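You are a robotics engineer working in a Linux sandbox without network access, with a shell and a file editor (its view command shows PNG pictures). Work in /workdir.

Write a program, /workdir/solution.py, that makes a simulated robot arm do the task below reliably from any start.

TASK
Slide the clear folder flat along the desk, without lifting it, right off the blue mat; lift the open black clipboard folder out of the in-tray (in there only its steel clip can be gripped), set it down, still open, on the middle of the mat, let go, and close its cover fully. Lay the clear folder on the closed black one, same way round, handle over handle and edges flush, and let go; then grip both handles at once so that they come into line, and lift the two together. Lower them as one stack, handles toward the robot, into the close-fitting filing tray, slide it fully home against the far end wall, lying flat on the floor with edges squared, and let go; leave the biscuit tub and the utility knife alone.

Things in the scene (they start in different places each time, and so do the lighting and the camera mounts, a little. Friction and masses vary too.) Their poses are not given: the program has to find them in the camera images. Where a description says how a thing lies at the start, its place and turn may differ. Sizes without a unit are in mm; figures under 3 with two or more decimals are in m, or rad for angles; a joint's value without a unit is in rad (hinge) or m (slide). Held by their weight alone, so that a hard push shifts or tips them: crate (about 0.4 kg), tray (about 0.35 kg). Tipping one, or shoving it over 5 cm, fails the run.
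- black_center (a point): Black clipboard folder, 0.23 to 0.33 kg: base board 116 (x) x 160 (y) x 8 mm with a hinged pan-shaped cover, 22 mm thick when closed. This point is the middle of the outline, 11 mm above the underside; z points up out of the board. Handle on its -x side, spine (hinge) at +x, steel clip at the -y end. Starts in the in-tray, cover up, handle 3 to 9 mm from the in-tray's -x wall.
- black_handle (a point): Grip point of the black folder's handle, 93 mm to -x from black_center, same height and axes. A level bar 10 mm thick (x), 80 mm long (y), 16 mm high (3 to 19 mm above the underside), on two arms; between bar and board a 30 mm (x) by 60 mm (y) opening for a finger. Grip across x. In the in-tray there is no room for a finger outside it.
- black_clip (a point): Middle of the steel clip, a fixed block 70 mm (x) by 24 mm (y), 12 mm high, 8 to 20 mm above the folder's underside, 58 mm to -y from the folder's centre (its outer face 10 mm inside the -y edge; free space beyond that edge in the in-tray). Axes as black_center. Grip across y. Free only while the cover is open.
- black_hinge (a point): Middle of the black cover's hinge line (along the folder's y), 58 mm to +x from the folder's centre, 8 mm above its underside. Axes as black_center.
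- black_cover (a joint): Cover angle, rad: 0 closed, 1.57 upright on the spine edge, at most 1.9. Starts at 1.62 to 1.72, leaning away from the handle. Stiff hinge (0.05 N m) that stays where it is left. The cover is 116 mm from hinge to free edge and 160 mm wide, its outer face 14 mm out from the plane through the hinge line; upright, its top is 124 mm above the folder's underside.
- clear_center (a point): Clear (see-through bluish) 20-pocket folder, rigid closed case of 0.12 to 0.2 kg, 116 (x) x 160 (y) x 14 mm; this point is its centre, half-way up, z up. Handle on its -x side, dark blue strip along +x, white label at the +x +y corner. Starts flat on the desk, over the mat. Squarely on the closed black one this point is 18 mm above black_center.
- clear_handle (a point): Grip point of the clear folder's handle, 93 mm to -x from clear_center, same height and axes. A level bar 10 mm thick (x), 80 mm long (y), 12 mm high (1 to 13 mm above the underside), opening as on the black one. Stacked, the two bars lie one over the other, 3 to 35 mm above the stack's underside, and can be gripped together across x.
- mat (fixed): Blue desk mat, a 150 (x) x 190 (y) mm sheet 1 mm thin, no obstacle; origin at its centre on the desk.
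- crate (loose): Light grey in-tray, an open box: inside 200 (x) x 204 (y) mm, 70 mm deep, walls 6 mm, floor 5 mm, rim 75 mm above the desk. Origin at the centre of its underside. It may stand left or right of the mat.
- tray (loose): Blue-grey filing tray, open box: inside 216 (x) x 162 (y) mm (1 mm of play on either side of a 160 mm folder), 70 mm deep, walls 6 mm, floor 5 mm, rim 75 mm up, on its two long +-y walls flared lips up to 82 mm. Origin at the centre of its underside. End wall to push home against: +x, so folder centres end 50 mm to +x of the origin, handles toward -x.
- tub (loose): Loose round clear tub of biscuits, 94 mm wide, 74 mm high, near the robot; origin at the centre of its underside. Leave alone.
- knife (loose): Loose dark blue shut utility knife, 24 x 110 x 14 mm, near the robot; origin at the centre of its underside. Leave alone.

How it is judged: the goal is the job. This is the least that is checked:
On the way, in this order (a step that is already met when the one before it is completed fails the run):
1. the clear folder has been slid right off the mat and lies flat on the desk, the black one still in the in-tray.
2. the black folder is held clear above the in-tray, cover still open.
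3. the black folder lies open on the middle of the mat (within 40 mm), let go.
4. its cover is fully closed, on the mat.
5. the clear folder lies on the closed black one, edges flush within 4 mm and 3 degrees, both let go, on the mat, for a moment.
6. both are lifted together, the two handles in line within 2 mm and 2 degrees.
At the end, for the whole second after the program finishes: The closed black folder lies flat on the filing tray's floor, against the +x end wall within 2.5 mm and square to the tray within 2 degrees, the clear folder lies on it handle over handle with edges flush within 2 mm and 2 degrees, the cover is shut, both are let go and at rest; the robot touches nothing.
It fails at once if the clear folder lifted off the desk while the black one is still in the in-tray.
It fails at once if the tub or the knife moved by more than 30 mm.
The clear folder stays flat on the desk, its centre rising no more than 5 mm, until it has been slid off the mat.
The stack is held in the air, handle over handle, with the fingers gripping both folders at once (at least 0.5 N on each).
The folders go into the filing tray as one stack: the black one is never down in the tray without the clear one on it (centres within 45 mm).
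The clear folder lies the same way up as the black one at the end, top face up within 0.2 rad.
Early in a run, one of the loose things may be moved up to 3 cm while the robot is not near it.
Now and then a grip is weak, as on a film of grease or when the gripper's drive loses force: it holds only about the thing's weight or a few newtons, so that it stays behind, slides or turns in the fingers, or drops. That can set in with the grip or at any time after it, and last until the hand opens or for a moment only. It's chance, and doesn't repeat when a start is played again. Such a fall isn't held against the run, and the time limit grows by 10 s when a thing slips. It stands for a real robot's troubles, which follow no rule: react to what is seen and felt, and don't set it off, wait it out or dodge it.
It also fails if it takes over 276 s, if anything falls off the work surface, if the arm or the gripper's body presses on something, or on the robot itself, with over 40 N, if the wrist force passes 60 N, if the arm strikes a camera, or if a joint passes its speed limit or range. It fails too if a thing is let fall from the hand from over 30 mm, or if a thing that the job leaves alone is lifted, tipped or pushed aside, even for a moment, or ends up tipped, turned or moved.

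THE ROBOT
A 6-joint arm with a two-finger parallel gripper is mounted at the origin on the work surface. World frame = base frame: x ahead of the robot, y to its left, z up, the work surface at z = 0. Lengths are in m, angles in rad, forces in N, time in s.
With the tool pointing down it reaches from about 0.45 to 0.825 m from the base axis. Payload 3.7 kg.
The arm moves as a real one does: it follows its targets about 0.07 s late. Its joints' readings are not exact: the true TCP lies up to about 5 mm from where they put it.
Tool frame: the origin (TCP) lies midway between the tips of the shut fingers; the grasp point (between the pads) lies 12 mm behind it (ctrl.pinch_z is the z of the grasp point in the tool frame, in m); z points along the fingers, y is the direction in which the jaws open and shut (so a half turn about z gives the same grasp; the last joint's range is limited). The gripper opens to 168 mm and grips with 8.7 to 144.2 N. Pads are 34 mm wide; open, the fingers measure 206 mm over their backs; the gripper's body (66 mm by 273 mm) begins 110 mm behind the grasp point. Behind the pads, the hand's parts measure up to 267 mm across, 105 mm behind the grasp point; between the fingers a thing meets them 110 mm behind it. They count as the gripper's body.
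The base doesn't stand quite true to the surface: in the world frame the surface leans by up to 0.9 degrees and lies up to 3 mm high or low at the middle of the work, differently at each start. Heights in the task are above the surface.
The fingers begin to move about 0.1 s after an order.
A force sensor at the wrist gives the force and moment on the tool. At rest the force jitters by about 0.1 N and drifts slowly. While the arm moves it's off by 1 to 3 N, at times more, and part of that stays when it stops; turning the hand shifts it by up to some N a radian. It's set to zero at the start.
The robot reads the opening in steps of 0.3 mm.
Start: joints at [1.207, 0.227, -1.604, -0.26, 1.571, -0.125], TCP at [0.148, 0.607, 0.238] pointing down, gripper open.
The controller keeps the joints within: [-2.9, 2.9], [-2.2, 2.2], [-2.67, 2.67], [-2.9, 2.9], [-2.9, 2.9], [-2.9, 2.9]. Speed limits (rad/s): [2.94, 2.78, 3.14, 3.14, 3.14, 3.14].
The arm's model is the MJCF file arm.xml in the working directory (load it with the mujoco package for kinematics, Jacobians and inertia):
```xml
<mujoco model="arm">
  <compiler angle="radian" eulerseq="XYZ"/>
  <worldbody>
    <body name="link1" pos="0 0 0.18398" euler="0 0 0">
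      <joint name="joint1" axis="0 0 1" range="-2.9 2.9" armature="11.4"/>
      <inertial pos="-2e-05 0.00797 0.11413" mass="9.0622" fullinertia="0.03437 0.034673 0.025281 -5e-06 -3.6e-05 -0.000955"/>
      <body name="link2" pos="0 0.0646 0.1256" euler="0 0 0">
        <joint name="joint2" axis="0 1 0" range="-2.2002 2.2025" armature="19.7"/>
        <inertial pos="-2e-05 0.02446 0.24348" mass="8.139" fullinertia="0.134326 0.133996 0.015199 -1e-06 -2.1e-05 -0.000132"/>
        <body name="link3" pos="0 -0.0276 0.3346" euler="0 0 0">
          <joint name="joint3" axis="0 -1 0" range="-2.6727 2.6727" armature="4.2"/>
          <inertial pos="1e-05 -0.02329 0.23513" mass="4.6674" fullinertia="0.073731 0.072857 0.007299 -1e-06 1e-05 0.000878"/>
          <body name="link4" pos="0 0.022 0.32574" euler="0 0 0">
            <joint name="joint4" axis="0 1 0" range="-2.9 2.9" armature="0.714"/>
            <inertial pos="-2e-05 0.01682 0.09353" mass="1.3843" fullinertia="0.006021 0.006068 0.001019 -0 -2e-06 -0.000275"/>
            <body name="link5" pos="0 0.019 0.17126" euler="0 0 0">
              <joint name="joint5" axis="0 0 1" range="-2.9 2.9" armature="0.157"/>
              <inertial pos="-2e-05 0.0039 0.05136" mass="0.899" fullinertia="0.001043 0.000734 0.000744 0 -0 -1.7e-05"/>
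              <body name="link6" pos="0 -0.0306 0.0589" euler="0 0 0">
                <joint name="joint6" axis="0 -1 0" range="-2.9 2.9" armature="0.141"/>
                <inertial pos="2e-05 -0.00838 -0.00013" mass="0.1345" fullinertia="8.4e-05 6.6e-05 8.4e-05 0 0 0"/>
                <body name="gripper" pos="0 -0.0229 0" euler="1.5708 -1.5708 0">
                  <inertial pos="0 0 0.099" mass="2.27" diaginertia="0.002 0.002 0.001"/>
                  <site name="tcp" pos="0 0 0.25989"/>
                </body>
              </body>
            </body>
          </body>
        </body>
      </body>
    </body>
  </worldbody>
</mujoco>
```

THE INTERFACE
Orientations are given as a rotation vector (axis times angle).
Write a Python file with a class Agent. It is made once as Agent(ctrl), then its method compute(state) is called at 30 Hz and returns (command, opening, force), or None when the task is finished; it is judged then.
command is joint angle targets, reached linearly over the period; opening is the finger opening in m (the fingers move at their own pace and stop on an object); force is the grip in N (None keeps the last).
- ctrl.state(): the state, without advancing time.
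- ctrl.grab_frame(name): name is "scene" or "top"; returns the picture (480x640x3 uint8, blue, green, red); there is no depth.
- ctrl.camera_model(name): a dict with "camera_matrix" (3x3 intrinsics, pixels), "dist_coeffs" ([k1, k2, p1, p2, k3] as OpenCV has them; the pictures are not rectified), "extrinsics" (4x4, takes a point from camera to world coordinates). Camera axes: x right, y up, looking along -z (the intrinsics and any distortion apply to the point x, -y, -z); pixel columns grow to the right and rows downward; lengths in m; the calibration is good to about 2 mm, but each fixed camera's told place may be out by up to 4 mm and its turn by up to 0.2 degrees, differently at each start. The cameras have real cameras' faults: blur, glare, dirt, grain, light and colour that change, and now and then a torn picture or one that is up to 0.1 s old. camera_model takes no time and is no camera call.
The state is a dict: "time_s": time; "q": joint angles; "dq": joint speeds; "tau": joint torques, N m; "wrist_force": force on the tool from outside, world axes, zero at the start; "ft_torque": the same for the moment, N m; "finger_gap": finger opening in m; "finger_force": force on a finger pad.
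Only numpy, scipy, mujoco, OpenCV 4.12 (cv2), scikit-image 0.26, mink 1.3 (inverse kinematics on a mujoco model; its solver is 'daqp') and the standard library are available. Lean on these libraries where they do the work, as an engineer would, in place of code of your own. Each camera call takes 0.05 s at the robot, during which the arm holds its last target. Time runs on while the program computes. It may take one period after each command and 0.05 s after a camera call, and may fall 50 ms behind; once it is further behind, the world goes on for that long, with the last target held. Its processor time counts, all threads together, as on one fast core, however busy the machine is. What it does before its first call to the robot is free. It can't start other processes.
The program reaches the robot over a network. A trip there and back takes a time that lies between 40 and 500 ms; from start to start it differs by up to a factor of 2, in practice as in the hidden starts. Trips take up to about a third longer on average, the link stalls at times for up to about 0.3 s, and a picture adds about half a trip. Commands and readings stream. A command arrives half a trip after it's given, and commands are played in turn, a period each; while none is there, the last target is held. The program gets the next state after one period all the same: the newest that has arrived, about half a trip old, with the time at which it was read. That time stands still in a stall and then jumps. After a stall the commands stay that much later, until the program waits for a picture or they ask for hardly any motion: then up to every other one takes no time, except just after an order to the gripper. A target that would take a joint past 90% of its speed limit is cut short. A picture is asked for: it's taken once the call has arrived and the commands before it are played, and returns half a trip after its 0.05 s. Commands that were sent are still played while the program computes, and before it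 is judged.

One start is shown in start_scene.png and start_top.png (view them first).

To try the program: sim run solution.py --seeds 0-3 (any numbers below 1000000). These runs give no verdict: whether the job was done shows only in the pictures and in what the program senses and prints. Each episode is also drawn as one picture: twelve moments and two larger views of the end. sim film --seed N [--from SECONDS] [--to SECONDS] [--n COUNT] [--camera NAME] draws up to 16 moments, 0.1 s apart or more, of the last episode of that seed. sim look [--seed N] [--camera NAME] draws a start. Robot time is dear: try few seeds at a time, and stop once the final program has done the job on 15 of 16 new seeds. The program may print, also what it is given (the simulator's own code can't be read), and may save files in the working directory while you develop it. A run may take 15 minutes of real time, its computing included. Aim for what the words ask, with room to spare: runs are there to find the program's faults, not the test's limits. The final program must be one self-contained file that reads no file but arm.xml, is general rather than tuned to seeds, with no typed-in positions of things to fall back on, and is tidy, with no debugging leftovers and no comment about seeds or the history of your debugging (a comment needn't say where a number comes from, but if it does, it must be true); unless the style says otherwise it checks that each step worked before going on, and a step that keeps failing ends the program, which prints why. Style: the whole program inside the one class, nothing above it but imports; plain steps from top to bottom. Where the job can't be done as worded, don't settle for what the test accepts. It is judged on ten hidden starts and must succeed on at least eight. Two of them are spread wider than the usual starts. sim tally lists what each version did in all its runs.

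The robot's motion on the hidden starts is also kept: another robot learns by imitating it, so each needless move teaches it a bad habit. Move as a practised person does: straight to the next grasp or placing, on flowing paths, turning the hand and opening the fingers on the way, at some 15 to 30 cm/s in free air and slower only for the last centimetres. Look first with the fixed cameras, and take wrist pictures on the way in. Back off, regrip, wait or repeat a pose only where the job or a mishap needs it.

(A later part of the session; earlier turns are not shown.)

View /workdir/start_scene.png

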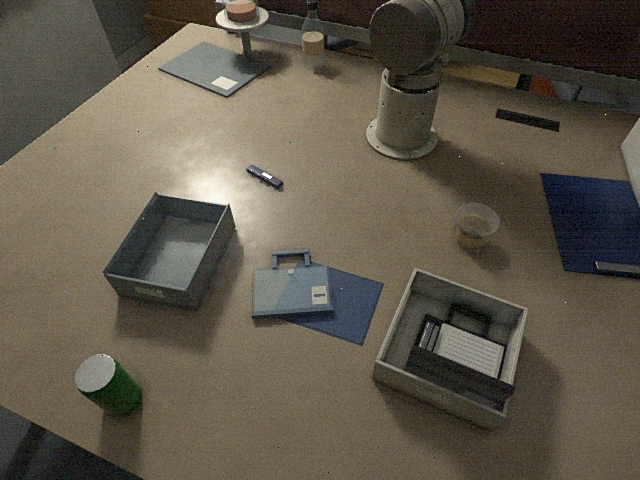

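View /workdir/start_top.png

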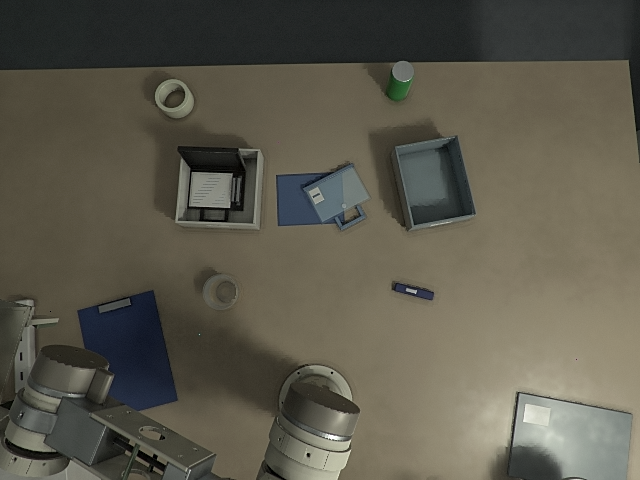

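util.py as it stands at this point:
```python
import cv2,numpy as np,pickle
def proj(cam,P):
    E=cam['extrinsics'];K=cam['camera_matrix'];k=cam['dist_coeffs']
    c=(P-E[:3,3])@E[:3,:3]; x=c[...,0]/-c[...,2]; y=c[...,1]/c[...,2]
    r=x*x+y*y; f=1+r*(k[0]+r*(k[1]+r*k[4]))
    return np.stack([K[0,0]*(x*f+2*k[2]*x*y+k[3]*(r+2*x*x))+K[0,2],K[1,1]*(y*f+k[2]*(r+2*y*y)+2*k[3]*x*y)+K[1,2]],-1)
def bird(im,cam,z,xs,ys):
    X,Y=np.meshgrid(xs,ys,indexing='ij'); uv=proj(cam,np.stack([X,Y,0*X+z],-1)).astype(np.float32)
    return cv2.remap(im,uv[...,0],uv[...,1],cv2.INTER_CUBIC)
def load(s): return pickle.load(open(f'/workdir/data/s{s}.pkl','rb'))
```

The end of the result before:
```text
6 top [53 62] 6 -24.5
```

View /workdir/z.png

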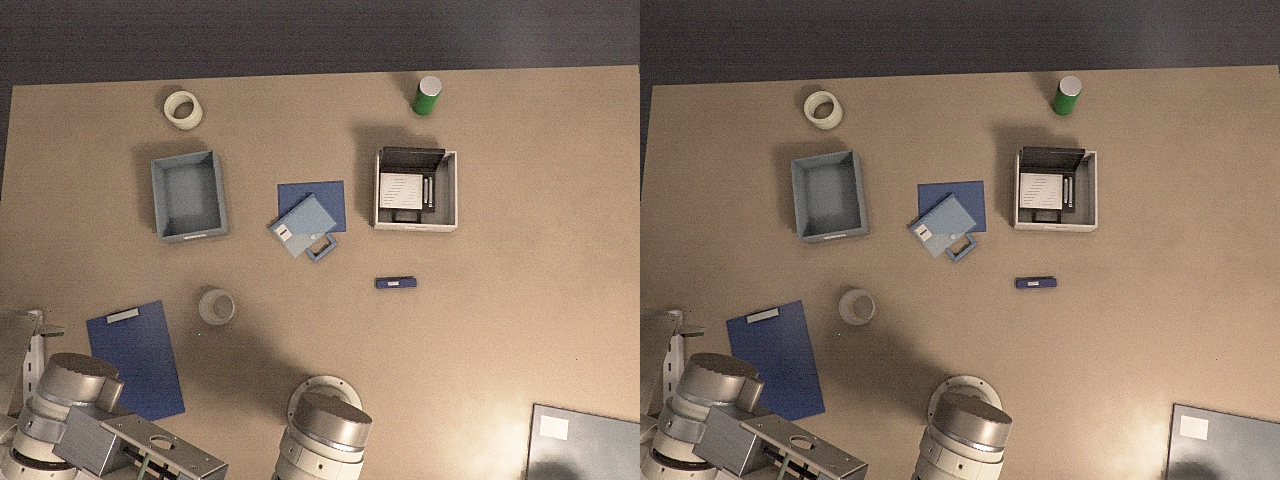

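```bash
cd /workdir; cat > solution.py <<'E'
import cv2
import mink
import mujoco
import numpy as np
from scipy import fft
from scipy.spatial.transform import Rotation


class Agent:
    """Stacks the two folders on the mat and files them in the tray."""

    DT = 1 / 30
    CAMERAS = ("top", "scene")
    THINGS = ("crate", "tray", "mat", "clear", "black")
    DESK, JOINTS, COVER, SIZE = slice(12, 15), slice(15, 21), 21, 52
    SLOT = {name: slice(22 + 6 * i, 28 + 6 * i) for i, name in enumerate(THINGS)}
    EDGES = {
        "crate": [(-106, 106, -108, 108, 75, 0, "xXyY"), (-100, 100, -102, 102, 75, -1, "xXyY")],
        "tray": [(-114, 114, -87, 87, 75, 0, "xX"), (-108, 108, -87, 87, 75, 0, "xX"),
                 (-114, 114, -87, 87, 82, 0, "yY")],
        "mat": [(-75, 75, -95, 95, 1, 0, "xXyY")],
        "clear": [(47, 58, -80, 80, 14, 0, "xXyY"), (0, 42, 40, 70, 14, 1, "xyY"),
                  (-53, 47, -75, 75, 13, 1, "xyY"),
                  (-98, -58, -40, 40, 13, 0, "xyY"), (-88, -58, -30, 30, 13, -1, "xyY")],
        "black": [(-51, 50, -44, 74, 9, 1, "xXyY"), (-58, 58, -80, 80, 0, -1, "xXyY"),
                  (-98, -58, -40, 40, 19, -1, "xyY"), (-88, -58, -30, 30, 19, 1, "xyY")],
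        "cover": [(-58, 58, -80, 80, 22, 0, "xXyY")],
        "hand": [(-30.5, 30.5, -130.5, 130.5, 260, -1, "xXyY"), (-33, 33, -136.5, 136.5, 260, 1, "yY"),
                 (-33, 33, -136.5, 136.5, 130, 0, "xXyY")],
    }
    SOLIDS = {
        "crate": [(-106, -100, -108, 108, 0, 75), (100, 106, -108, 108, 0, 75),
                  (-106, 106, -108, -102, 0, 75), (-106, 106, 102, 108, 0, 75)],
        "tray": [(-114, -108, -87, 87, 0, 75), (108, 114, -87, 87, 0, 75),
                 (-114, 114, -87, -81, 0, 80), (-114, 114, 81, 87, 0, 80)],
        "clear": [(-58, 58, -80, 80, 0, 13)],
        "black": [(-58, 58, -80, 80, 0, 8)],
        "cover": [(-58, 58, -80, 80, 8, 22)],
        "hand": [(-33, 33, -136.5, 136.5, 130, 260), (-20, 20, -36, 36, 0, 130), (-42, 42, -42, 42, 260, 385)],
    }
    LINKS = {"link2": (-60, 60, -40, 100, -60, 400), "link3": (-55, 55, -90, 30, -60, 380),
             "link4": (-45, 45, -45, 60, -45, 171), "link5": (-45, 45, -45, 45, 0, 100)}
    LYING = (0.01, 0.01, 1e-4, 1e-3, 1e-3, 0.05)
    HELD = (0.003, 0.003, 0.001, 0.005, 0.01, 0.01)
    FAST, CARRY, SLOW = 0.28, 0.2, 0.04

    class Failure(Exception):
        pass

    def __init__(self, ctrl):
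        self.ctrl = ctrl
        spec = mujoco.MjSpec.from_file("arm.xml")
        self.arm = mink.Configuration(spec.compile())
        self.reach = mink.FrameTask("tcp", "site", position_cost=1.0, orientation_cost=0.05)
        self.limits = [mink.ConfigurationLimit(self.arm.model, min_distance_from_limits=0.02)]
        bodies = [(spec.body(name), [box]) for name, box in self.LINKS.items()]
        bodies += [(spec.worldbody.add_body(name=name, mocap=True), boxes) for name, boxes in self.SOLIDS.items()]
        for body, boxes in bodies:
            for box in np.reshape(boxes, (-1, 3, 2)) / 1000:
                body.add_geom(type=mujoco.mjtGeom.mjGEOM_BOX, pos=box.mean(1), size=np.ptp(box, axis=1) / 2 - 0.0005)
        self.model = spec.compile()
        self.data = mujoco.MjData(self.model)
        self.marks = {name: self.sample(edges, 0.012) for name, edges in self.EDGES.items()}
        self.cameras = []
        for name in self.CAMERAS:
            told = ctrl.camera_model(name)
            K = np.array(told["camera_matrix"])
            maps = cv2.initUndistortRectifyMap(K, np.array(told["dist_coeffs"]), None, K, (640, 480), cv2.CV_32FC1)
            self.cameras.append((K, np.array(told["extrinsics"]) @ np.diag([1, -1, -1, 1]), maps))
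        self.x = np.zeros(self.SIZE)
        self.x[self.COVER] = 1.67
        self.P = np.diag(np.r_[([0.003] * 3 + [0.002] * 3) * 2, 0.002, 0.008, 0.008, [0.002] * 6, 0.04, [0.01] * 30] ** 2)
        self.opening, self.force = 0.168, 20.0
        self.plan = self.job()

    def compute(self, state):
        self.state = state
        try:
            next(self.plan)
        except StopIteration:
            return None
        except self.Failure as why:
            print(f"Stopped: {why}")
            return None
        return self.q.copy(), self.opening, self.force

    def note(self, *a):
        pass

    # ---- the job

    def job(self):
        self.q = np.array(self.state["q"])
        self.survey()
        yield from self.slide_clear_off_mat()
        yield from self.carry_black_to_mat()
        yield from self.close_cover()
        yield from self.lay_clear_on_black()
        yield from self.file_stack()

    def survey(self):
        self.snap()
        turns = np.radians(np.arange(-45, 46, 3))
        self.search("crate", 0.075, turns, (0.55, 0), 0.6)
        self.search("tray", 0.078, turns, (0.55, 0), 0.6)
        self.search("black", 0.013, turns, self.pose("crate"), 0.04, base=0.005)
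        self.search("mat", 0, turns, (self.pose("crate") + self.pose("tray")) / 2, 0.13)
        self.search("clear", 0.014, np.radians(np.arange(-90, 91, 3)), self.pose("mat"), 0.17)
        self.fit(self.THINGS + ("cover",))

    def slide_clear_off_mat(self):
        self.opening = 0.022
        side = self.side("clear")
        above = self.on("clear", -0.093, 0, 0.035, side)
        yield from self.move((self.raised(above, 0.16, 0.3), self.FAST), (above, self.FAST))
        yield from self.look("clear", "mat")
        yield from self.move((self.on("clear", -0.093, 0, 0.02, side), 0.08), (self.on("clear", -0.093, 0, 0.004, side), self.SLOW))
        yield from self.test_touch(0)
        yield from self.grip(20)
        park = self.on("mat", 0.1, 0, 0.004, side)
        yield from self.move((park, 0.13))
        self.expect("clear", self.on("mat", 0.193, 0, 0), self.LYING)
        yield from self.release(0.022)
        yield from self.look("clear", "crate", "black", "tray")

    def carry_black_to_mat(self):
        above = self.on("black", 0, -0.058, 0.09)
        self.opening = 0.022
        yield from self.move((self.raised(self.here(), 0.05), self.CARRY), (self.raised(self.here(), 0.15, 0.3, above), self.FAST),
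                             (self.raised(above, 0.15), self.FAST), (above, self.CARRY), opening=0.048)
        yield from self.look("crate", "black")
        yield from self.move((self.on("black", 0, -0.058, 0.03), 0.15), (self.on("black", 0, -0.058, 0.0105), self.SLOW))
        yield from self.test_touch(0.013)
        yield from self.grip(80)
        down = self.on("mat", 0, -0.058, 0.0105)
        yield from self.move((self.raised(self.here(), 0.125), 0.13), (self.raised(down, 0.12), self.CARRY),
                             (self.raised(down, 0.03), 0.15), (self.raised(down, 0.013), self.SLOW))
        yield from self.creep(down - [0, 0, 0.003, 0, 0, 0], 3)
        self.expect("black", self.on("mat", 0, 0, 0), self.LYING)
        yield from self.release(0.048)
        yield from self.look("black", "cover")

    def close_cover(self):
        side = self.side("tray")

        def pushing(angle, out=0.0):
            c, s = np.cos(angle), np.sin(angle)
            return self.on("black", 0.058 - 0.095 * c + (0.014 + out) * s + 0.017, 0, 0.008 + 0.095 * s + (0.014 + out) * c, side)

        behind = self.on("black", 0.125, 0, 0.145, side)
        arc = [(pushing(a), 0.1) for a in np.linspace(1.5, 0.2, 8)]
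        yield from self.move((self.raised(self.here(), 0.06), self.CARRY), (self.on("black", 0.03, -0.04, 0.15, side / 3), self.CARRY),
                             (behind, self.CARRY), (self.raised(behind, 0.105), 0.15), *arc, (pushing(0, 0.003), self.SLOW), opening=0)
        yield from self.creep(pushing(0, -0.002), 3)
        self.opening = 0.022
        yield from self.move((self.raised(self.here(), 0.045), 0.1))
        self.x[self.COVER] = 0
        yield from self.look("black", "cover", "clear")

    def lay_clear_on_black(self):
        side = self.side("tray")
        yield from self.move((self.on("clear", -0.093, 0, 0.045, side), self.FAST), (self.on("clear", -0.093, 0, 0.02, side), 0.1),
                             (self.on("clear", -0.093, 0, 0.003, side), self.SLOW))
        yield from self.grip(80)
        hold = np.linalg.inv(self.matrix(self.here())) @ self.matrix(self.pose("clear"))
        yield from self.move((self.raised(self.here(), 0.045), 0.1), (self.on("black", -0.093, 0, 0.04, side), self.CARRY),
                             (self.on("black", -0.093, 0, 0.031, side), 0.08))
        self.expect("clear", self.unmatrix(self.matrix(self.here()) @ hold), self.HELD)
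        yield from self.look(held=("clear",))
        hold = np.linalg.inv(self.matrix(self.here())) @ self.matrix(self.pose("clear"))
        self.note("hold", self.unmatrix(hold) * 1000)
        off = self.within("clear", self.here())
        yield from self.move((self.on("black", -0.093, off[1], 0.027, side), self.SLOW))
        yield from self.creep(self.on("black", -0.093, off[1], 0.022, side), 3)
        self.expect("clear", self.on("black", 0, 0, 0.022), self.LYING)
        yield from self.release(0.022)
        yield from self.look("clear", "tray")
        self.note("flush", self.within("black", self.pose("clear")) * 1000)

    def file_stack(self):
        side = self.side("tray")
        yield from self.move((self.on("black", -0.093, 0, 0.006, side), self.SLOW))
        yield from self.grip(110)
        holds = {n: np.linalg.inv(self.matrix(self.here())) @ self.matrix(self.pose(n)) for n in ("clear", "black")}
        above = self.on("tray", -0.093 + 0.035, 0, 0.006 + 0.092, side)
        yield from self.move((self.raised(self.here(), 0.115), 0.13), (self.raised(above, 0.112), self.CARRY), (above, 0.08))
        for n in holds:
            self.expect(n, self.unmatrix(self.matrix(self.here()) @ holds[n]), self.HELD)
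        yield from self.look("tray", held=("clear",))
        off = self.within("clear", self.here())
        self.note("off", off * 1000, self.within("tray", self.pose("clear")) * 1000)
        yield from self.move((self.on("tray", -0.058, off[1], 0.006 + 0.085, side), self.SLOW),
                             (self.on("tray", -0.058, off[1], 0.006 + 0.045, side), 0.025),
                             (self.on("tray", -0.058, off[1], 0.006 + 0.009, side), self.SLOW))
        yield from self.creep(self.on("tray", -0.058, off[1], 0.006 + 0.002, side), 3)
        z = self.here()[2]
        yield from self.move((self.raised(self.on("tray", -0.040, off[1], 0, side), z + 0.0005), 0.02))
        self.expect("black", self.on("tray", 0.05, 0, 0.005), self.LYING)
        self.expect("clear", self.on("tray", 0.05, 0, 0.027), self.LYING)
        yield from self.release(0.022)
        yield from self.move((self.raised(self.here(), 0.13), self.CARRY))
        yield from self.look("tray", "clear")
        self.note("end", self.within("tray", self.pose("clear")) * 1000)

    def test_touch(self, level):
        start = self.here()
        yield from self.creep(self.raised(start, level - 0.004), 2)
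        self.note("TOUCH", (self.here(self.state["q"])[2] - level) * 1000)
        yield from self.move((start, self.SLOW))

    # ---- motion

    def side(self, name):
        return np.pi / 2 if name == "clear" or self.pose(name)[1] > 0 else -np.pi / 2

    def raised(self, pose, z, share=0.0, toward=None):
        toward = self.here() if toward is None else toward
        pose = pose + share * (toward - pose)
        pose[2] = z
        return pose

    def command(self, pose):
        target = self.desk(self.x) @ self.matrix(pose) @ np.diag([1, -1, -1, 1])
        self.reach.set_target(mink.SE3.from_matrix(target))
        self.arm.update(self.q + self.x[self.JOINTS])
        for _ in range(3):
            self.arm.integrate_inplace(mink.solve_ik(self.arm, [self.reach], 1.0, "daqp", damping=1e-8, limits=self.limits), 1.0)
        self.q = self.arm.q - self.x[self.JOINTS]

    def move(self, *legs, opening=None):
        poses = np.array([self.here()] + [pose for pose, _ in legs])
        steps = np.diff(poses, axis=0)
        spans = np.maximum(np.linalg.norm(steps[:, :3], axis=1) / [speed for _, speed in legs],
                           np.linalg.norm(steps[:, 3:], axis=1) / 1.5)
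        times = np.r_[0, np.cumsum(spans)]
        window = np.hanning(15 if max(speed for _, speed in legs) > 0.11 else 9)
        ticks = np.arange(2 - len(window), np.ceil(times[-1] / self.DT) + len(window) - 1) * self.DT
        path = np.stack([np.convolve(np.interp(ticks, times, p), window / window.sum(), "valid") for p in poses.T], 1)
        self.note("move", poses[-1] * 1000)
        for i, pose in enumerate(path):
            if opening is not None and i * self.DT > times[1] + 0.2:
                self.opening = opening
            self.command(pose)
            yield

    def hold(self, seconds):
        for _ in range(round(seconds / self.DT)):
            yield

    def creep(self, goal, limit):
        yield from self.hold(0.2)
        pose, rest = self.here(), self.state["wrist_force"][2]
        self.note("creep")
        while self.state["wrist_force"][2] - rest < limit:
            actual = self.here(self.state["q"])[2]
            if actual < goal[2] + 0.0003:
                self.note("no contact")
                return
            pose[2] = min(pose[2], max(pose[2] - 0.008 * self.DT, actual - 0.0008, goal[2]))
            self.command(pose)
            yield
        pose[2] = self.here(self.state["q"])[2]
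        self.note("contact", pose[2] * 1000)
        self.command(pose)
        yield

    def grip(self, force):
        self.opening, self.force = 0.0, force
        yield from self.hold(0.7)
        self.note("grip", self.state["finger_gap"], self.state["finger_force"])

    def release(self, opening):
        self.opening = opening
        yield from self.hold(0.4)

    # ---- geometry

    @staticmethod
    def matrix(pose):
        T = np.eye(4)
        T[:3, :3], T[:3, 3] = Rotation.from_euler("xyz", pose[3:]).as_matrix(), pose[:3]
        return T

    @staticmethod
    def unmatrix(T):
        return np.r_[T[:3, 3], Rotation.from_matrix(T[:3, :3]).as_euler("xyz")]

    def pose(self, name):
        return self.x[self.SLOT[name]].copy()

    def on(self, name, x, y, z, turn=0.0):
        return self.unmatrix(self.matrix(self.pose(name)) @ self.matrix([x, y, z, 0, 0, turn]))

    def within(self, name, pose):
        return self.unmatrix(np.linalg.inv(self.matrix(self.pose(name))) @ self.matrix(pose))

    def here(self, q=None):
        return self.unmatrix(np.linalg.inv(self.desk(self.x)) @ self.hand(self.x, self.q if q is None else q))

    def desk(self, x):
        height, roll, pitch = x[self.DESK]
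        return self.matrix([0, 0, height + 0.55 * pitch, roll, pitch, 0])

    def hand(self, x, q):
        self.data.qpos[:] = q + x[self.JOINTS]
        mujoco.mj_kinematics(self.model, self.data)
        T = np.eye(4)
        T[:3, :3], T[:3, 3] = self.data.site("tcp").xmat.reshape(3, 3) * [1, -1, -1], self.data.site("tcp").xpos
        return T

    def placed(self, x, name):
        if name == "hand":
            return self.hand(x, self.q_seen)
        if name == "cover":
            hinge = self.matrix([0.058, 0, 0.008, 0, x[self.COVER], 0]) @ self.matrix([-0.058, 0, -0.008, 0, 0, 0])
            return self.placed(x, "black") @ hinge
        return self.desk(x) @ self.matrix(x[self.SLOT[name]])

    def camera(self, x, i):
        return self.cameras[i][1] @ self.matrix(x[6 * i:6 * i + 6])

    def project(self, x, i, points):
        T = self.camera(x, i)
        p = (points - T[:3, 3]) @ T[:3, :3] @ self.cameras[i][0].T
        return p[:, :2] / p[:, 2:]

    # ---- vision

    @staticmethod
    def sample(edges, spacing):
        rows = []
        for x0, x1, y0, y1, z, contrast, sides in edges:
            corners = np.array([[x0, y0, z], [x1, y0, z], [x1, y1, z], [x0, y1, z]]) / 1000
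            for side, a, b in zip("yXYx", corners, np.roll(corners, -1, 0)):
                length = np.linalg.norm(b - a)
                if side in sides:
                    shares = np.linspace(0, 1, round(length / spacing) + 2)[1:-1]
                    rows += [[*(a + (b - a) * u), *((b - a) / length), contrast] for u in shares]
        return np.array(rows)

    def expect(self, name, pose, sigma):
        s = self.SLOT[name]
        self.x[s] = pose
        self.P[s, :] = self.P[:, s] = 0
        self.P[s, s] = np.diag(np.square(sigma))

    def snap(self):
        frames = [self.ctrl.grab_frame(name) for name in self.CAMERAS]
        self.q_seen = np.array(self.ctrl.state()["q"])
        self.images = [cv2.GaussianBlur(np.sqrt(cv2.remap(frame, *maps, cv2.INTER_CUBIC).astype(np.float32)), (0, 0), 0.5)
                       for frame, (_, _, maps) in zip(frames, self.cameras)]

    def look(self, *names, held=()):
        yield from self.hold(0.1)
        self.snap()
        for name in names:
            if name in self.SLOT:
                self.expect(name, self.pose(name), self.LYING)
        self.P[self.JOINTS, self.JOINTS] += np.eye(6) * 0.0005 ** 2
        return self.fit(names + held + ("hand",))

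    def search(self, name, height, turns, centre, radius, base=0.0):
        cell, rows, cols, corner = 0.004, 180, 320, np.array([0.22, -0.64])
        xy = corner + cell * np.mgrid[:rows, :cols].reshape(2, -1).T
        desk = self.desk(self.x)
        plane = np.c_[xy, np.full(len(xy), height)] @ desk[:3, :3].T + desk[:3, 3]
        field = 0
        for i, image in enumerate(self.images):
            where = self.project(self.x, i, plane).reshape(rows, cols, 2).astype(np.float32)
            view = cv2.remap(cv2.GaussianBlur(image, (0, 0), 0.6), where, None, cv2.INTER_LINEAR)
            edge = ((cv2.Sobel(view, -1, 0, 1) + 1j * cv2.Sobel(view, -1, 1, 0)) ** 2).sum(2)
            edge /= np.abs(edge) + 10 * np.median(np.abs(edge)) + 2
            field += cv2.GaussianBlur(edge.real, (0, 0), 1) + 1j * cv2.GaussianBlur(edge.imag, (0, 0), 1)
        spectrum = fft.fft2(field)
        marks = self.sample(self.EDGES[name], cell)
        allowed = np.flatnonzero(np.linalg.norm(xy - centre[:2], axis=1) < radius)
        found = []
        for turn in turns:
            spots = (marks[:, 0] + 1j * marks[:, 1]) * np.exp(1j * turn) / cell
            template = np.zeros((rows, cols), np.complex64)
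            np.add.at(template, (np.rint(spots.real).astype(int), np.rint(spots.imag).astype(int)),
                      -((marks[:, 3] + 1j * marks[:, 4]) * np.exp(1j * turn)) ** 2)
            score = fft.ifft2(spectrum * fft.fft2(template).conj()).real.ravel()[allowed]
            found.append((score.max(), *xy[allowed[score.argmax()]], turn))
        _, x, y, turn = max(found)
        self.expect(name, [x, y, base, 0, 0, turn], self.LYING)

    def points(self, x, names, ahead=0.0):
        frames = [(self.placed(x, name), self.marks[name]) for name in names]
        return np.vstack([(m[:, :3] + ahead * m[:, 3:6]) @ T[:3, :3].T + T[:3, 3] for T, m in frames])

    def pixels(self, x, names, ahead=0.0):
        points = self.points(x, names, ahead)
        return np.vstack([self.project(x, i, points) for i in range(2)])

    def visible(self, points):
        for name in self.SOLIDS:
            T, i = self.placed(self.x, name), self.model.body(name).mocapid[0]
            self.data.mocap_pos[i] = T[:3, 3]
            mujoco.mju_mat2Quat(self.data.mocap_quat[i], T[:3, :3].ravel())
        self.hand(self.x, self.q_seen)
        seen, geom = [], np.zeros(1, np.int32)
        for i in range(2):
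            eye = self.camera(self.x, i)[:3, 3].copy()
            hit = np.array([mujoco.mj_ray(self.model, self.data, eye, p - eye, None, 1, -1, geom) for p in points])
            in_frame = (np.abs(self.project(self.x, i, points) - [320, 240]) < [310, 230]).all(1)
            seen.append(((hit < 0) | (hit > 0.999)) & in_frame)
        return np.concatenate(seen)

    def fit(self, names):
        uv = self.pixels(self.x, names)
        tangent = self.pixels(self.x, names, 0.001) - uv
        tangent /= np.linalg.norm(tangent, axis=1, keepdims=True)
        normal = tangent[:, ::-1] * [1, -1]
        J = np.stack([((self.pixels(self.x + d, names) - uv) * normal).sum(1) / 1e-5 for d in 1e-5 * np.eye(self.SIZE)], 1)
        owner = np.concatenate([[k] * len(self.marks[name]) for k, name in enumerate(names)])
        group = np.r_[owner, owner + len(names)]
        contrast = np.tile(np.concatenate([self.marks[name][:, 6] for name in names]), 2)[:, None]
        seen = self.visible(self.points(self.x, names))

        step, rows = 0.25, np.arange(len(uv))
        across = np.arange(-9, 9.01, step)
        grid = uv[:, None, None] + across[:, None, None] * normal[:, None, None] + np.arange(-2, 3)[:, None] * tangent[:, None, None]
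        grids = np.split(grid.reshape(len(uv), -1, 2).astype(np.float32), 2)
        profile = np.vstack([cv2.remap(image, g, None, cv2.INTER_CUBIC) for image, g in zip(self.images, grids)])
        profile = cv2.GaussianBlur(profile.reshape(len(uv), len(across), 5, 3).mean(2), (9, 1), 1.2)
        slope = np.gradient(profile, step, axis=1)
        edge = np.where(contrast == 0, np.sqrt((slope ** 2).mean(2)), np.maximum(0, contrast * slope.mean(2))) * seen[:, None]
        peaks = edge * (edge > np.roll(edge, 1, 1)) * (edge >= np.roll(edge, -1, 1))

        shifts = np.mgrid[-6:6.1:0.5, -6:6.1:0.5].reshape(2, -1)
        votes = (edge / (edge + 0.5))[rows[:, None], np.rint((normal @ shifts - across[0]) / step).astype(int)]
        offset = np.zeros(len(uv))
        for g in np.unique(group):
            tally = votes[group == g].sum(0)
            offset[group == g] = normal[group == g] @ shifts[:, (tally * (1 - 0.004 * (shifts ** 2).sum(0))).argmax()]

        prior = np.linalg.inv(self.P)
        for width in (1.2, 1.2, 1.0, 0.8, 0.7, 0.6, 0.5, 0.5):
            k = 1 + (peaks * np.exp(-0.5 * ((across - offset[:, None]) / (1.5 * width)) ** 2))[:, 1:-1].argmax(1)
            before, strength, after = (edge[rows, k + j] for j in (-1, 0, 1))
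            found = across[k] + step * np.clip(0.5 * (after - before) / np.maximum(2 * strength - before - after, 1e-6), -1, 1)
            weight = strength ** 2 / (strength ** 2 + 0.3 ** 2) / (1 + ((found - offset) / width) ** 2) ** 2 / 0.6 ** 2
            information = prior + J.T @ (J * weight[:, None])
            change = np.linalg.solve(information, J.T @ (weight * found))
            offset = J @ change
        self.x, self.P = self.x + change, np.linalg.inv(information)
        good = (np.abs(found - offset) < 0.8) & (strength > 0.15)
        quality = {name: good[group % len(names) == k].sum() / max(10, seen[group % len(names) == k].sum()) for k, name in enumerate(names)}
        self.note("fit", locals())
        return quality
E
cat > devtail.py <<'E'

import pickle as _p, time as _t
_Base = Agent
class Agent(_Base):
    def __init__(s, ctrl):
        s.L=[]; s.F=[]; s.N=[]; s.raw={}
        class C:
            def camera_model(_, n): return ctrl.camera_model(n)
            def state(_): return ctrl.state()
            def grab_frame(_, n):
                s.raw[n]=ctrl.grab_frame(n); return s.raw[n]
        super().__init__(C())
        s.cams={n:ctrl.camera_model(n) for n in s.CAMERAS}
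        s.key='%05d'%(abs(int(s.cams['top']['extrinsics'][0][3]*1e7))%100000)
        np.set_printoptions(precision=1,suppress=True,linewidth=200)
        print('KEY',s.key)
    def note(s,*a):
        t=s.state['time_s']
        if a[0]=='fit':
            l=a[1]
            s.F.append(dict(t=t,raw=dict(s.raw),q=s.q_seen,x=s.x.copy(),x0=s.x-l['change'],P0=np.linalg.inv(l['prior']),names=l['names'],uv=l['uv']+l['normal']*l['offset'][:,None],good=l['good'],seen=l['seen'],res=l['found']-l['offset'],group=l['group'],b=l['strength']))
            h0=np.linalg.inv(s.desk(s.F[-1]['x0']))@s.hand(s.F[-1]['x0'],s.q_seen)
            print('%.1f fit#%d'%(t,len(s.F)-1),' '.join('%s %.2f'%kv+(' '+str((l['change'][s.SLOT[kv[0]]]*1000)[[0,1,5]]) if kv[0] in s.SLOT else '') for kv in l['quality'].items()),'dhand',(s.here(s.q_seen)[:3]-h0[:3,3])*1000,'cover %.3f'%s.x[21])
        else:
            s.N.append((t,len(s.L),a))
            if a[0] not in('move','creep'): print('%.1f'%t,*a)
    def compute(s,st):
        try: o=super().compute(st)
        except Exception:
            import traceback; print(traceback.format_exc()); o=None
        if o is not None: s.L.append(dict(st,cmd=o[0],op=o[1],frc=o[2],h=s.here(),m=s.here(st['q'])))
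        if o is None or (np.linalg.norm(st['wrist_force'])>45 and not hasattr(s,'sv')):
            s.sv=1; _p.dump(dict(L=s.L,F=s.F,N=s.N,cams=s.cams),open(f'/workdir/data/run_{s.key}.pkl','wb'))
        return o
E
cat > go.sh <<'E'
#!/bin/bash
cd /workdir; cat solution.py devtail.py $EXTRA > dev.py; sim run dev.py --seeds $1 $2 | tee last.log
python - <<'P'
import re,os
for s,k in re.findall(r'seed (\d+): .*?KEY (\d+)',open('last.log').read(),re.S):
    if os.path.exists(f'data/run_{k}.pkl'): os.rename(f'data/run_{k}.pkl',f'data/r{s}.pkl')
P
E
chmod +x go.sh; ./go.sh 0 --film
```

```text
seed 0: stopped at 286.01 s: out of time (286.01 s, 0.52 s of it while the program computed)
  peaks (forces smoothed over 0.04 s; joint_speed as a share of its limit): {'wrist_N': 50.75, 'joint_speed': 0.58}
  printed:
    KEY 78485
    0.0 fit#0 crate 0.98 [ 2.7 -2.9 13.3] tray 0.93 [  0.5   3.5 -14.7] mat 0.96 [ 4.7  1.7 17. ] clear 0.79 [-1.9 -0.  -6.7] black 0.82 [  0.7  -4.2 -22.1] cover 0.83 dhand [ 0.2  2.8 -8.9] cover 1.683
    3.9 fit#1 clear 0.75 [-0.4  0.7 -1.5] mat 0.98 [-0.4  0.6  1.5] hand 0.90 dhand [ 1.5 -0.8  1.4] cover 1.682
    6.7 contact 0.07139420552574488
    6.7 TOUCH 0.003820556123038327
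    7.7 grip 0.009842 20.00621885061264
    9.9 fit#2 clear 0.95 [ 3.2 -1.5 -3.9] crate 0.98 [-0.2 -0.1 -0.8] black 0.87 [-0.3  0.2  0.7] tray 0.93 [-0.3  0.1  0.2] hand 0.99 dhand [0.  0.5 0.3] cover 1.683
    12.7 fit#3 crate 0.95 [ 0.3 -0.4  1.3] black 0.89 [ 0.5 -0.1 14.6] hand 0.67 dhand [0.6 0.3 0.3] cover 1.683
    15.8 contact 12.591642181353242
    15.8 TOUCH -0.4262663430521629
    16.8 grip 0.023828000000000002 23.54049503803253
    22.5 no contact
    23.0 fit#4 black 0.62 [ 4.4 15.3 -4.8] cover 0.60 hand 0.88 dhand [-0.1  0.1  0.1] cover 1.683
    29.6 no contact
    30.1 fit#5 black 0.30 [5.3 0.7 4.6] cover 0.48 clear 0.86 [-0.2 -0.  -3.2] hand 0.99 dhand [ 0.1 -0.2  0.1] cover 0.000
    33.0 grip 0.009324 65.82423806190491
    35.0 fit#6 clear 0.91 [ 3.1  0.3 -2.8] hand 0.97 dhand [-0.3 -0.  -0.1] cover 0.000
    35.0 hold [  -0.1   96.4   -3.6    1.     0.9 1568.2]
    37.3 no contact
    37.8 fit#7 clear 0.75 [10.6  1.2 -0.2] tray 0.93 [-0.   0.   0.1] hand 0.95 dhand [0. 0. 0.] cover 0.000
    37.8 flush [10.7  0.4 22.  -0.   0.  -0.2]
    39.6 grip 0.008547 109.99905793455582
    42.8 fit#8 tray 0.89 [-0.4 -0.5 -3.6] clear 0.44 [1.2 9.3 3. ] hand 0.97 dhand [-0.4 -0.5 -0.3] cover -0.000
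    42.8 off [ -106.1    -9.8   -16.6     9.3     1.8 -1574.2] [ 48.2  10.2 113.3  -1.4   9.5   6.3]
seed 0 drawn, picture: /workdir/pics/film_26_0.png
1 run
```

```bash
cd /workdir; cat > show.py <<'E'
import sys,pickle,cv2,numpy as np
from util import *
D=pickle.load(open(f'data/r{sys.argv[1]}.pkl','rb')); out=[]
mark=not sys.argv[-1]=='raw'
for k in [int(a) for a in sys.argv[2].split(',')]:
    f=D['F'][k]; row=[]; n=len(f['uv'])//2
    for i,c in enumerate(('top','scene')):
        cam=D['cams'][c]; im=cv2.undistort(f['raw'][c],cam['camera_matrix'],cam['dist_coeffs'])
        im=(255*(im/255)**.7).astype(np.uint8)
        sl=slice(i*n,i*n+n); uv=f['uv'][sl]; Z=4
        im=cv2.resize(im,None,fx=Z,fy=Z,interpolation=cv2.INTER_CUBIC)
        for u,ok,se in zip(uv,f['good'][sl],f['seen'][sl]):
            if se and mark: cv2.circle(im,(u*Z+1.5).round().astype(int),1,(0,255,0) if ok else (0,0,255),-1)
        c=(uv[f['group'][:n]==0].mean(0)*Z).astype(int).clip([350,250],[640*Z-350,480*Z-250])
        row.append(im[c[1]-250:c[1]+250,c[0]-350:c[0]+350])
    out.append(np.hstack(row))
cv2.imwrite('z.png',np.vstack(out))
E
cat > tr.py <<'E'
import sys,pickle,numpy as np
D=pickle.load(open(f'data/r{sys.argv[1]}.pkl','rb')); a,b=map(float,sys.argv[2:4]); st=int(sys.argv[4]) if len(sys.argv)>4 else 3
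np.set_printoptions(precision=1,suppress=True,linewidth=200,floatmode='fixed')
for l in [l for l in D['L'] if a<=l['time_s']<=b][::st]:
    print('%.2f'%l['time_s'],l['h'][:3]*1e3,(l['m']-l['h'])[:3]*1e3,'F',l['wrist_force'],'T',l['ft_torque']*100,'gap %.1f/%.0f ff %.0f'%(l['finger_gap']*1e3,l['op']*1e3,l['finger_force']))
E
python show.py 0 4,5,7,8; python tr.py 0 5.5 9 3;  python tr.py 0 15 23 4; python tr.py 0 38 60 4
```

View /workdir/z.png

```text
5.51 [487.3  -0.4   3.0] [ 0.4 -0.0  1.2] F [ 0.7 -0.4  0.4] T [-2.0 -1.7 -0.4] gap 22.0/22 ff 0
5.61 [487.3  -0.4   3.0] [ 0.5 -0.1  0.8] F [ 0.9 -0.1  0.1] T [-2.2 -2.3 -0.7] gap 22.0/22 ff 0
5.71 [487.3  -0.4   2.5] [ 0.2 -0.0  0.8] F [ 0.9 -0.4 -0.0] T [-2.2 -2.2 -0.5] gap 22.0/22 ff 0
5.80 [487.3  -0.4   2.4] [ 0.2 -0.0  0.8] F [ 0.8 -0.2 -0.0] T [-1.5 -1.1 -0.5] gap 22.0/22 ff 0
5.91 [487.3  -0.4   2.0] [ 0.2 -0.0  0.8] F [ 1.0 -0.3  0.1] T [-2.2 -3.1 -0.7] gap 22.0/22 ff 0
6.01 [487.3  -0.4   1.5] [-0.0  0.0  0.8] F [ 0.8 -0.1 -0.1] T [-2.0 -1.3 -0.8] gap 22.0/22 ff 0
6.11 [487.3  -0.4   1.5] [ 0.2 -0.0  0.8] F [ 0.9 -0.2  0.3] T [-1.8 -3.2 -0.2] gap 22.0/22 ff 0
6.21 [487.3  -0.4   0.9] [ 0.1 -0.0  0.7] F [ 0.8 -0.3 -0.1] T [-1.8 -3.5 -0.9] gap 22.0/22 ff 0
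6.31 [487.3  -0.4   0.5] [-0.0 -0.0  0.8] F [ 0.7 -0.3 -0.2] T [-1.4 -2.3  0.0] gap 22.0/22 ff 0
6.41 [487.3  -0.4   0.3] [ 0.2 -0.1  0.8] F [ 1.0 -0.2  0.2] T [-1.6 -3.0 -0.4] gap 22.0/22 ff 0
6.50 [487.3  -0.4  -0.4] [-0.1 -0.0  0.8] F [ 0.6 -0.2 -0.2] T [-2.4 -1.3 -0.8] gap 22.0/22 ff 0
6.61 [487.3  -0.4  -0.6] [-0.1 -0.0  0.8] F [ 0.8 -0.2  0.0] T [-1.8 -1.8 -0.6] gap 22.0/22 ff 0
6.71 [487.3  -0.4   0.1] [ 0.2 -0.0 -0.1] F [-23.5   2.8  41.3] T [115.1 785.7  22.3] gap 22.0/22 ff 21
Traceback (most recent call last):
  File "/workdir/show.py", line 6, in <module>
    f=D['F'][k]; row=[]; n=len(f['uv'])//2
      ~~~~~~^^^
IndexError: list index out of range
```

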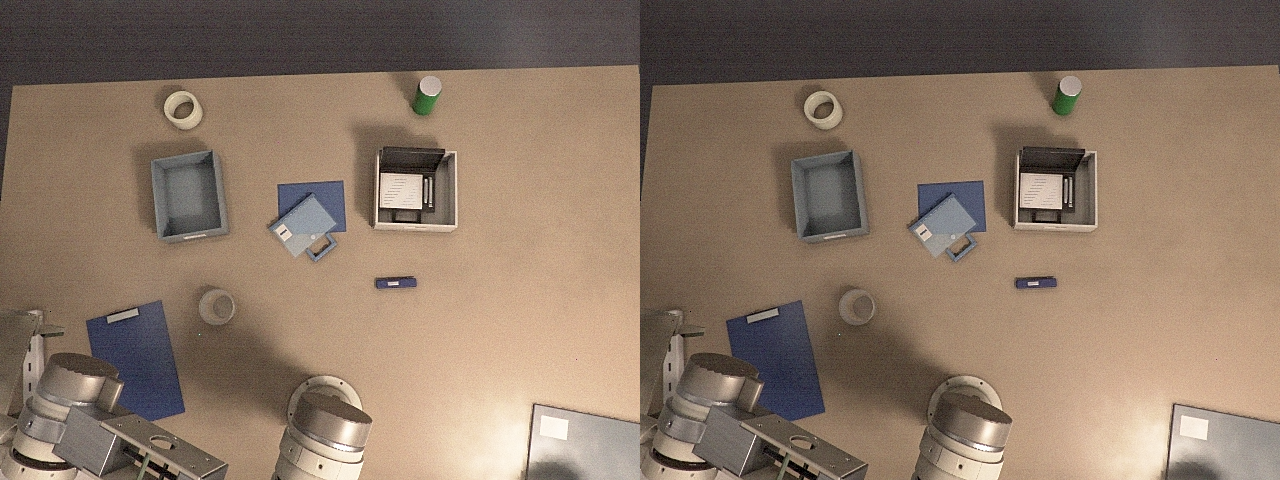

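```bash
cd /workdir; sim film --seed 0 --from 16 --to 47 --n 16
```

```text
picture: /workdir/pics/part_0_0.png
```

View /workdir/pics/part_0_0.png

View /workdir/pics/film_26_0.png

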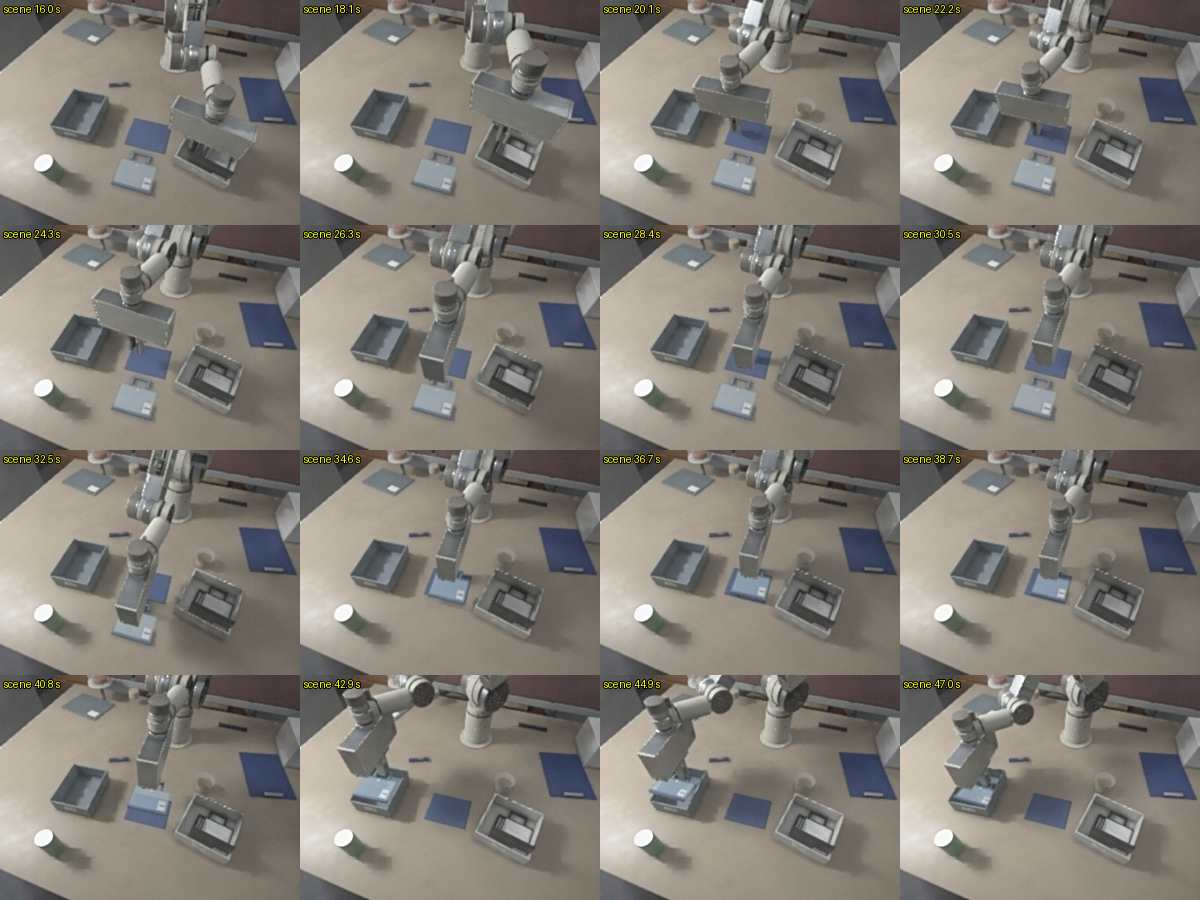

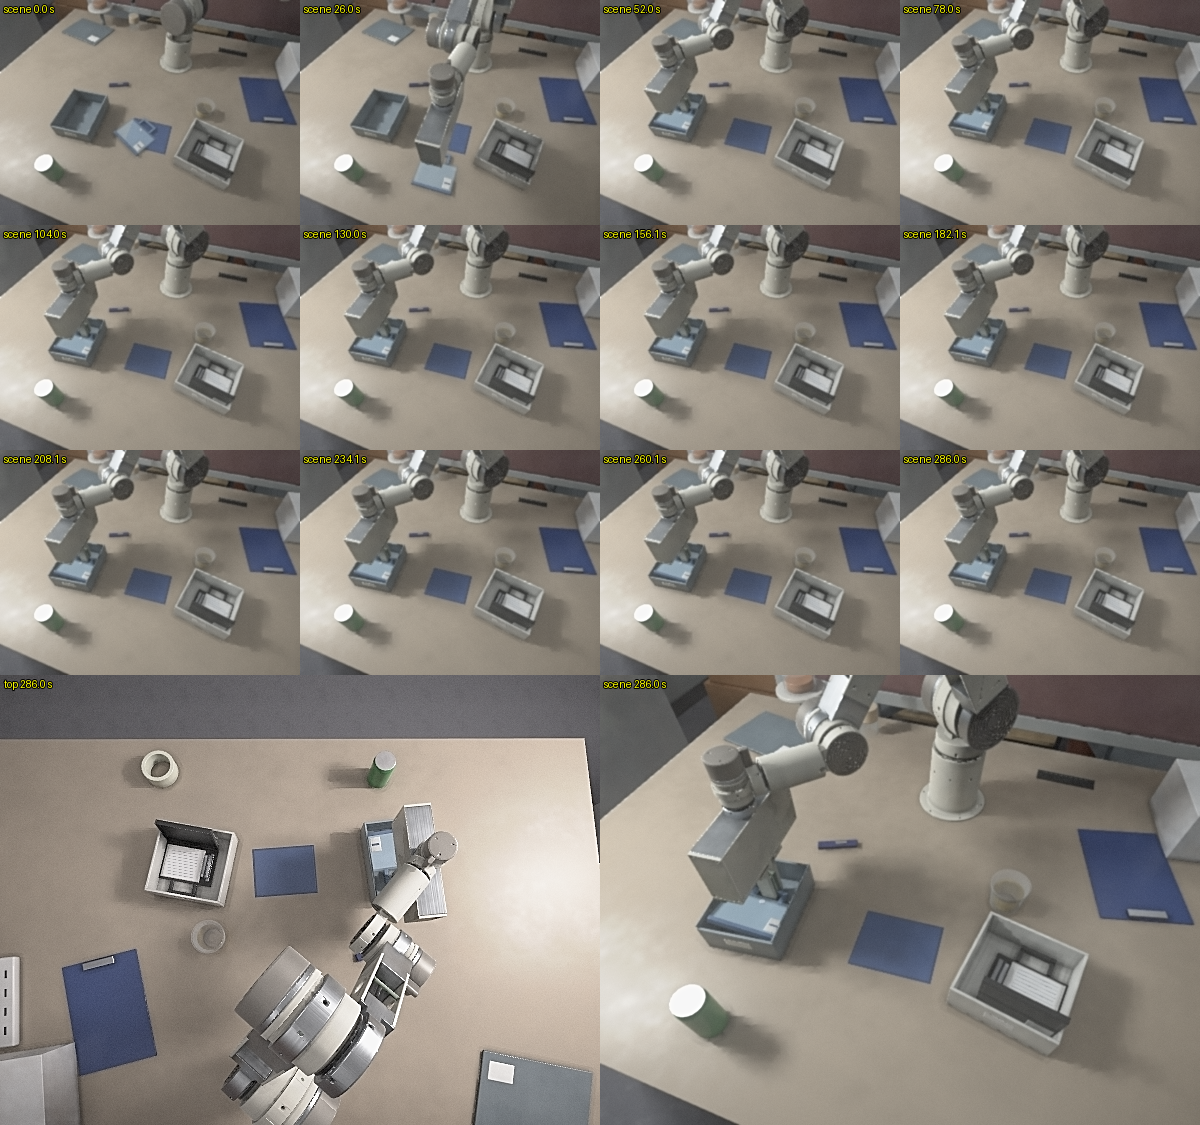

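```bash
cd /workdir; python - <<'E'
import re
s=open('solution.py').read()
s=re.sub(r'.*yield from self.test_touch.*\n','',s)
s=re.sub(r'    def test_touch.*?\n\n','',s,flags=re.S)
s=s.replace('''(self.raised(down, 0.013), self.SLOW))
        yield from self.creep(down - [0, 0, 0.003, 0, 0, 0], 3)''','(self.raised(down, 0.0115), self.SLOW))')
s=s.replace('''off[1], 0.027, side), self.SLOW))
        yield from self.creep(self.on("black", -0.093, off[1], 0.022, side), 3)''','off[1], 0.026, side), self.SLOW))')
s=s.replace('''0.006 + 0.009, side), self.SLOW))
        yield from self.creep(self.on("tray", -0.058, off[1], 0.006 + 0.002, side), 3)''','0.006 + 0.006, side), self.SLOW))')
s=s.replace('z + 0.0005','z').replace('pushing(0, 0.003)','pushing(0, 0.0015)')
a=s.index('    def creep'); b=s.index('    def grip')
s=s[:a]+'''    def creep(self, goal, limit):
        yield from self.hold(0.3)
        pose, rest = self.here(), self.state["wrist_force"][2]
        self.note("creep")
        for _ in range(90):
            actual = self.here(self.state["q"])[2]
            if self.state["wrist_force"][2] - rest > limit:
                self.note("contact", actual * 1000)
                return
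            pose[2] = min(pose[2], max(pose[2] - 0.003 * self.DT, actual - 0.0004, goal[2]))
            self.command(pose)
            yield
        self.note("no contact")

'''+s[b:]
s=s.replace('yield from self.hold(0.7)','yield from self.hold(0.9)')
open('solution.py','w').write(s)
d=open('devtail.py').read()
d=d.replace("        if o is not None: s.L","        if st['time_s']>getattr(s,'TMAX',110): o=None\n        if o is not None: s.L")
d=d.replace("(np.linalg.norm(st['wrist_force'])>45 and not hasattr(s,'sv'))","(np.linalg.norm(st['wrist_force'])>40 and not hasattr(s,'sv'))")
open('devtail.py','w').write(d)
E
./go.sh 0-1 --film
```

```text
seed 0: stopped at 32.32 s: the force at the wrist passed 60 N (32.32 s, 0.53 s of it while the program computed)
  peaks (forces smoothed over 0.04 s; joint_speed as a share of its limit): {'wrist_N': 60.94, 'joint_speed': 0.58}
  printed:
    KEY 78485
    0.0 fit#0 crate 0.98 [ 2.7 -2.9 13.3] tray 0.93 [  0.5   3.5 -14.7] mat 0.96 [ 4.7  1.7 17. ] clear 0.79 [-1.9 -0.  -6.7] black 0.82 [  0.7  -4.2 -22.1] cover 0.83 dhand [ 0.2  2.8 -8.9] cover 1.683
    3.9 fit#1 clear 0.75 [-0.4  0.8 -1.6] mat 0.98 [-0.4  0.6  1.4] hand 0.89 dhand [ 1.5 -0.8  1.3] cover 1.682
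    6.0 grip 0.009842 19.998130202293396
    8.1 fit#2 clear 0.92 [ 2.3 -0.6 -3.1] crate 0.98 [-0.1 -0.1 -0.8] black 0.85 [-0.3  0.2  0.9] tray 0.94 [-0.3  0.1  0.1] hand 0.99 dhand [0.1 0.7 0.4] cover 1.683
    10.9 fit#3 crate 0.96 [ 0.2 -0.4  1. ] black 0.87 [ 0.3 -0.1 13.5] hand 0.69 dhand [0.6 0.1 0.3] cover 1.683
    13.6 grip 0.023569 79.69778537750244
    17.9 fit#4 black 0.69 [0.7 1.7 1.2] cover 0.92 hand 0.92 dhand [-0.1  0.  -0.1] cover 1.685
    23.9 contact 22.51190564587475
    24.5 fit#5 black 0.36 [-9.1 -2.1 -4.5] cover 0.82 clear 0.89 [ 0.1 -0.1 -3.9] hand 0.73 dhand [ 0.2 -0.1  0.2] cover 0.001
    27.6 grip 0.009065 79.99762217514217
    29.7 fit#6 clear 0.88 [ 1.6 -0.3 -1.8] hand 0.93 dhand [-0.2 -0.  -0.2] cover 0.001
    29.7 hold [   0.3   94.7   -3.6    0.5   -0.3 1569.2]
    31.2 fit#7 clear 0.95 [ 0.1 -0.4 -3.2] tray 0.93 [ 0. -0.  0.] hand 0.97 dhand [ 0.2 -0.   0.2] cover 0.001
    31.2 flush [ 0.  -0.4 22.   0.  -0.  -3.2]
seed 1: stopped at 34.71 s: the force at the wrist passed 60 N (34.71 s, 0.35 s of it while the program computed)
  peaks (forces smoothed over 0.04 s; joint_speed as a share of its limit): {'wrist_N': 62.46, 'joint_speed': 0.44}
  printed:
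    KEY 73843
    0.0 fit#0 crate 0.94 [-0.7 -3.4 22.3] tray 0.95 [ -4.7   3.3 -37.7] mat 0.63 [  2.2  -2.  -23.6] clear 0.83 [ -3.2  -1.4 -27.6] black 0.82 [  0.5  -3.  -31. ] cover 0.82 dhand [-2.6  0.4 -3.3] cover 1.638
    3.8 fit#1 clear 0.69 [ 1.9 -1.6 -2.4] mat 0.50 [  1.2  -6.  -17. ] hand 0.64 dhand [0.9 0.4 2. ] cover 1.638
    6.1 grip 0.009842 20.000039041042328
    8.4 fit#2 clear 0.66 [4.1 0.1 0.5] crate 0.93 [-0.8  0.1 -0.1] black 0.80 [ -0.9  -0.6 -11.2] tray 0.90 [-0.6  0.2 -0.1] hand 0.78 dhand [0.4 0.5 0.6] cover 1.638
    11.4 fit#3 crate 0.96 [ 0.1 -0.7  1.3] black 0.70 [-0.2  0.8  6.2] hand 0.90 dhand [-0.3 -0.6 -0.8] cover 1.638
    14.2 grip 0.023569 79.9974775314331
    18.4 fit#4 black 0.93 [  0.2   1.1 -12.3] cover 0.96 hand 0.68 dhand [ 0.5 -0.1  0.1] cover 1.638
    26.5 no contact
    27.1 fit#5 black 0.12 [5.3 6.4 2.9] cover 0.38 clear 0.64 [-2.3  0.  -1.6] hand 0.59 dhand [-0.  -0.1 -0. ] cover -0.001
    30.1 grip 0.009065 80.00090718269348
    32.1 fit#6 clear 0.73 [ 2.   0.2 -1.2] hand 0.66 dhand [0.1 0.  0.1] cover -0.001
    32.1 hold [    0.    -95.     -4.1     0.3     0.  -1572.5]
    33.5 fit#7 clear 0.48 [10.2  3.4  7.6] tray 0.91 [ 0.   0.1 -0.9] hand 0.67 dhand [0.1 0.  0.1] cover -0.001
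    33.5 flush [10.5  2.8 22.   0.   0.   7.6]
seed 0 drawn, picture: /workdir/pics/film_28_0.png
seed 1 drawn, picture: /workdir/pics/film_28_1.png
2 run
```

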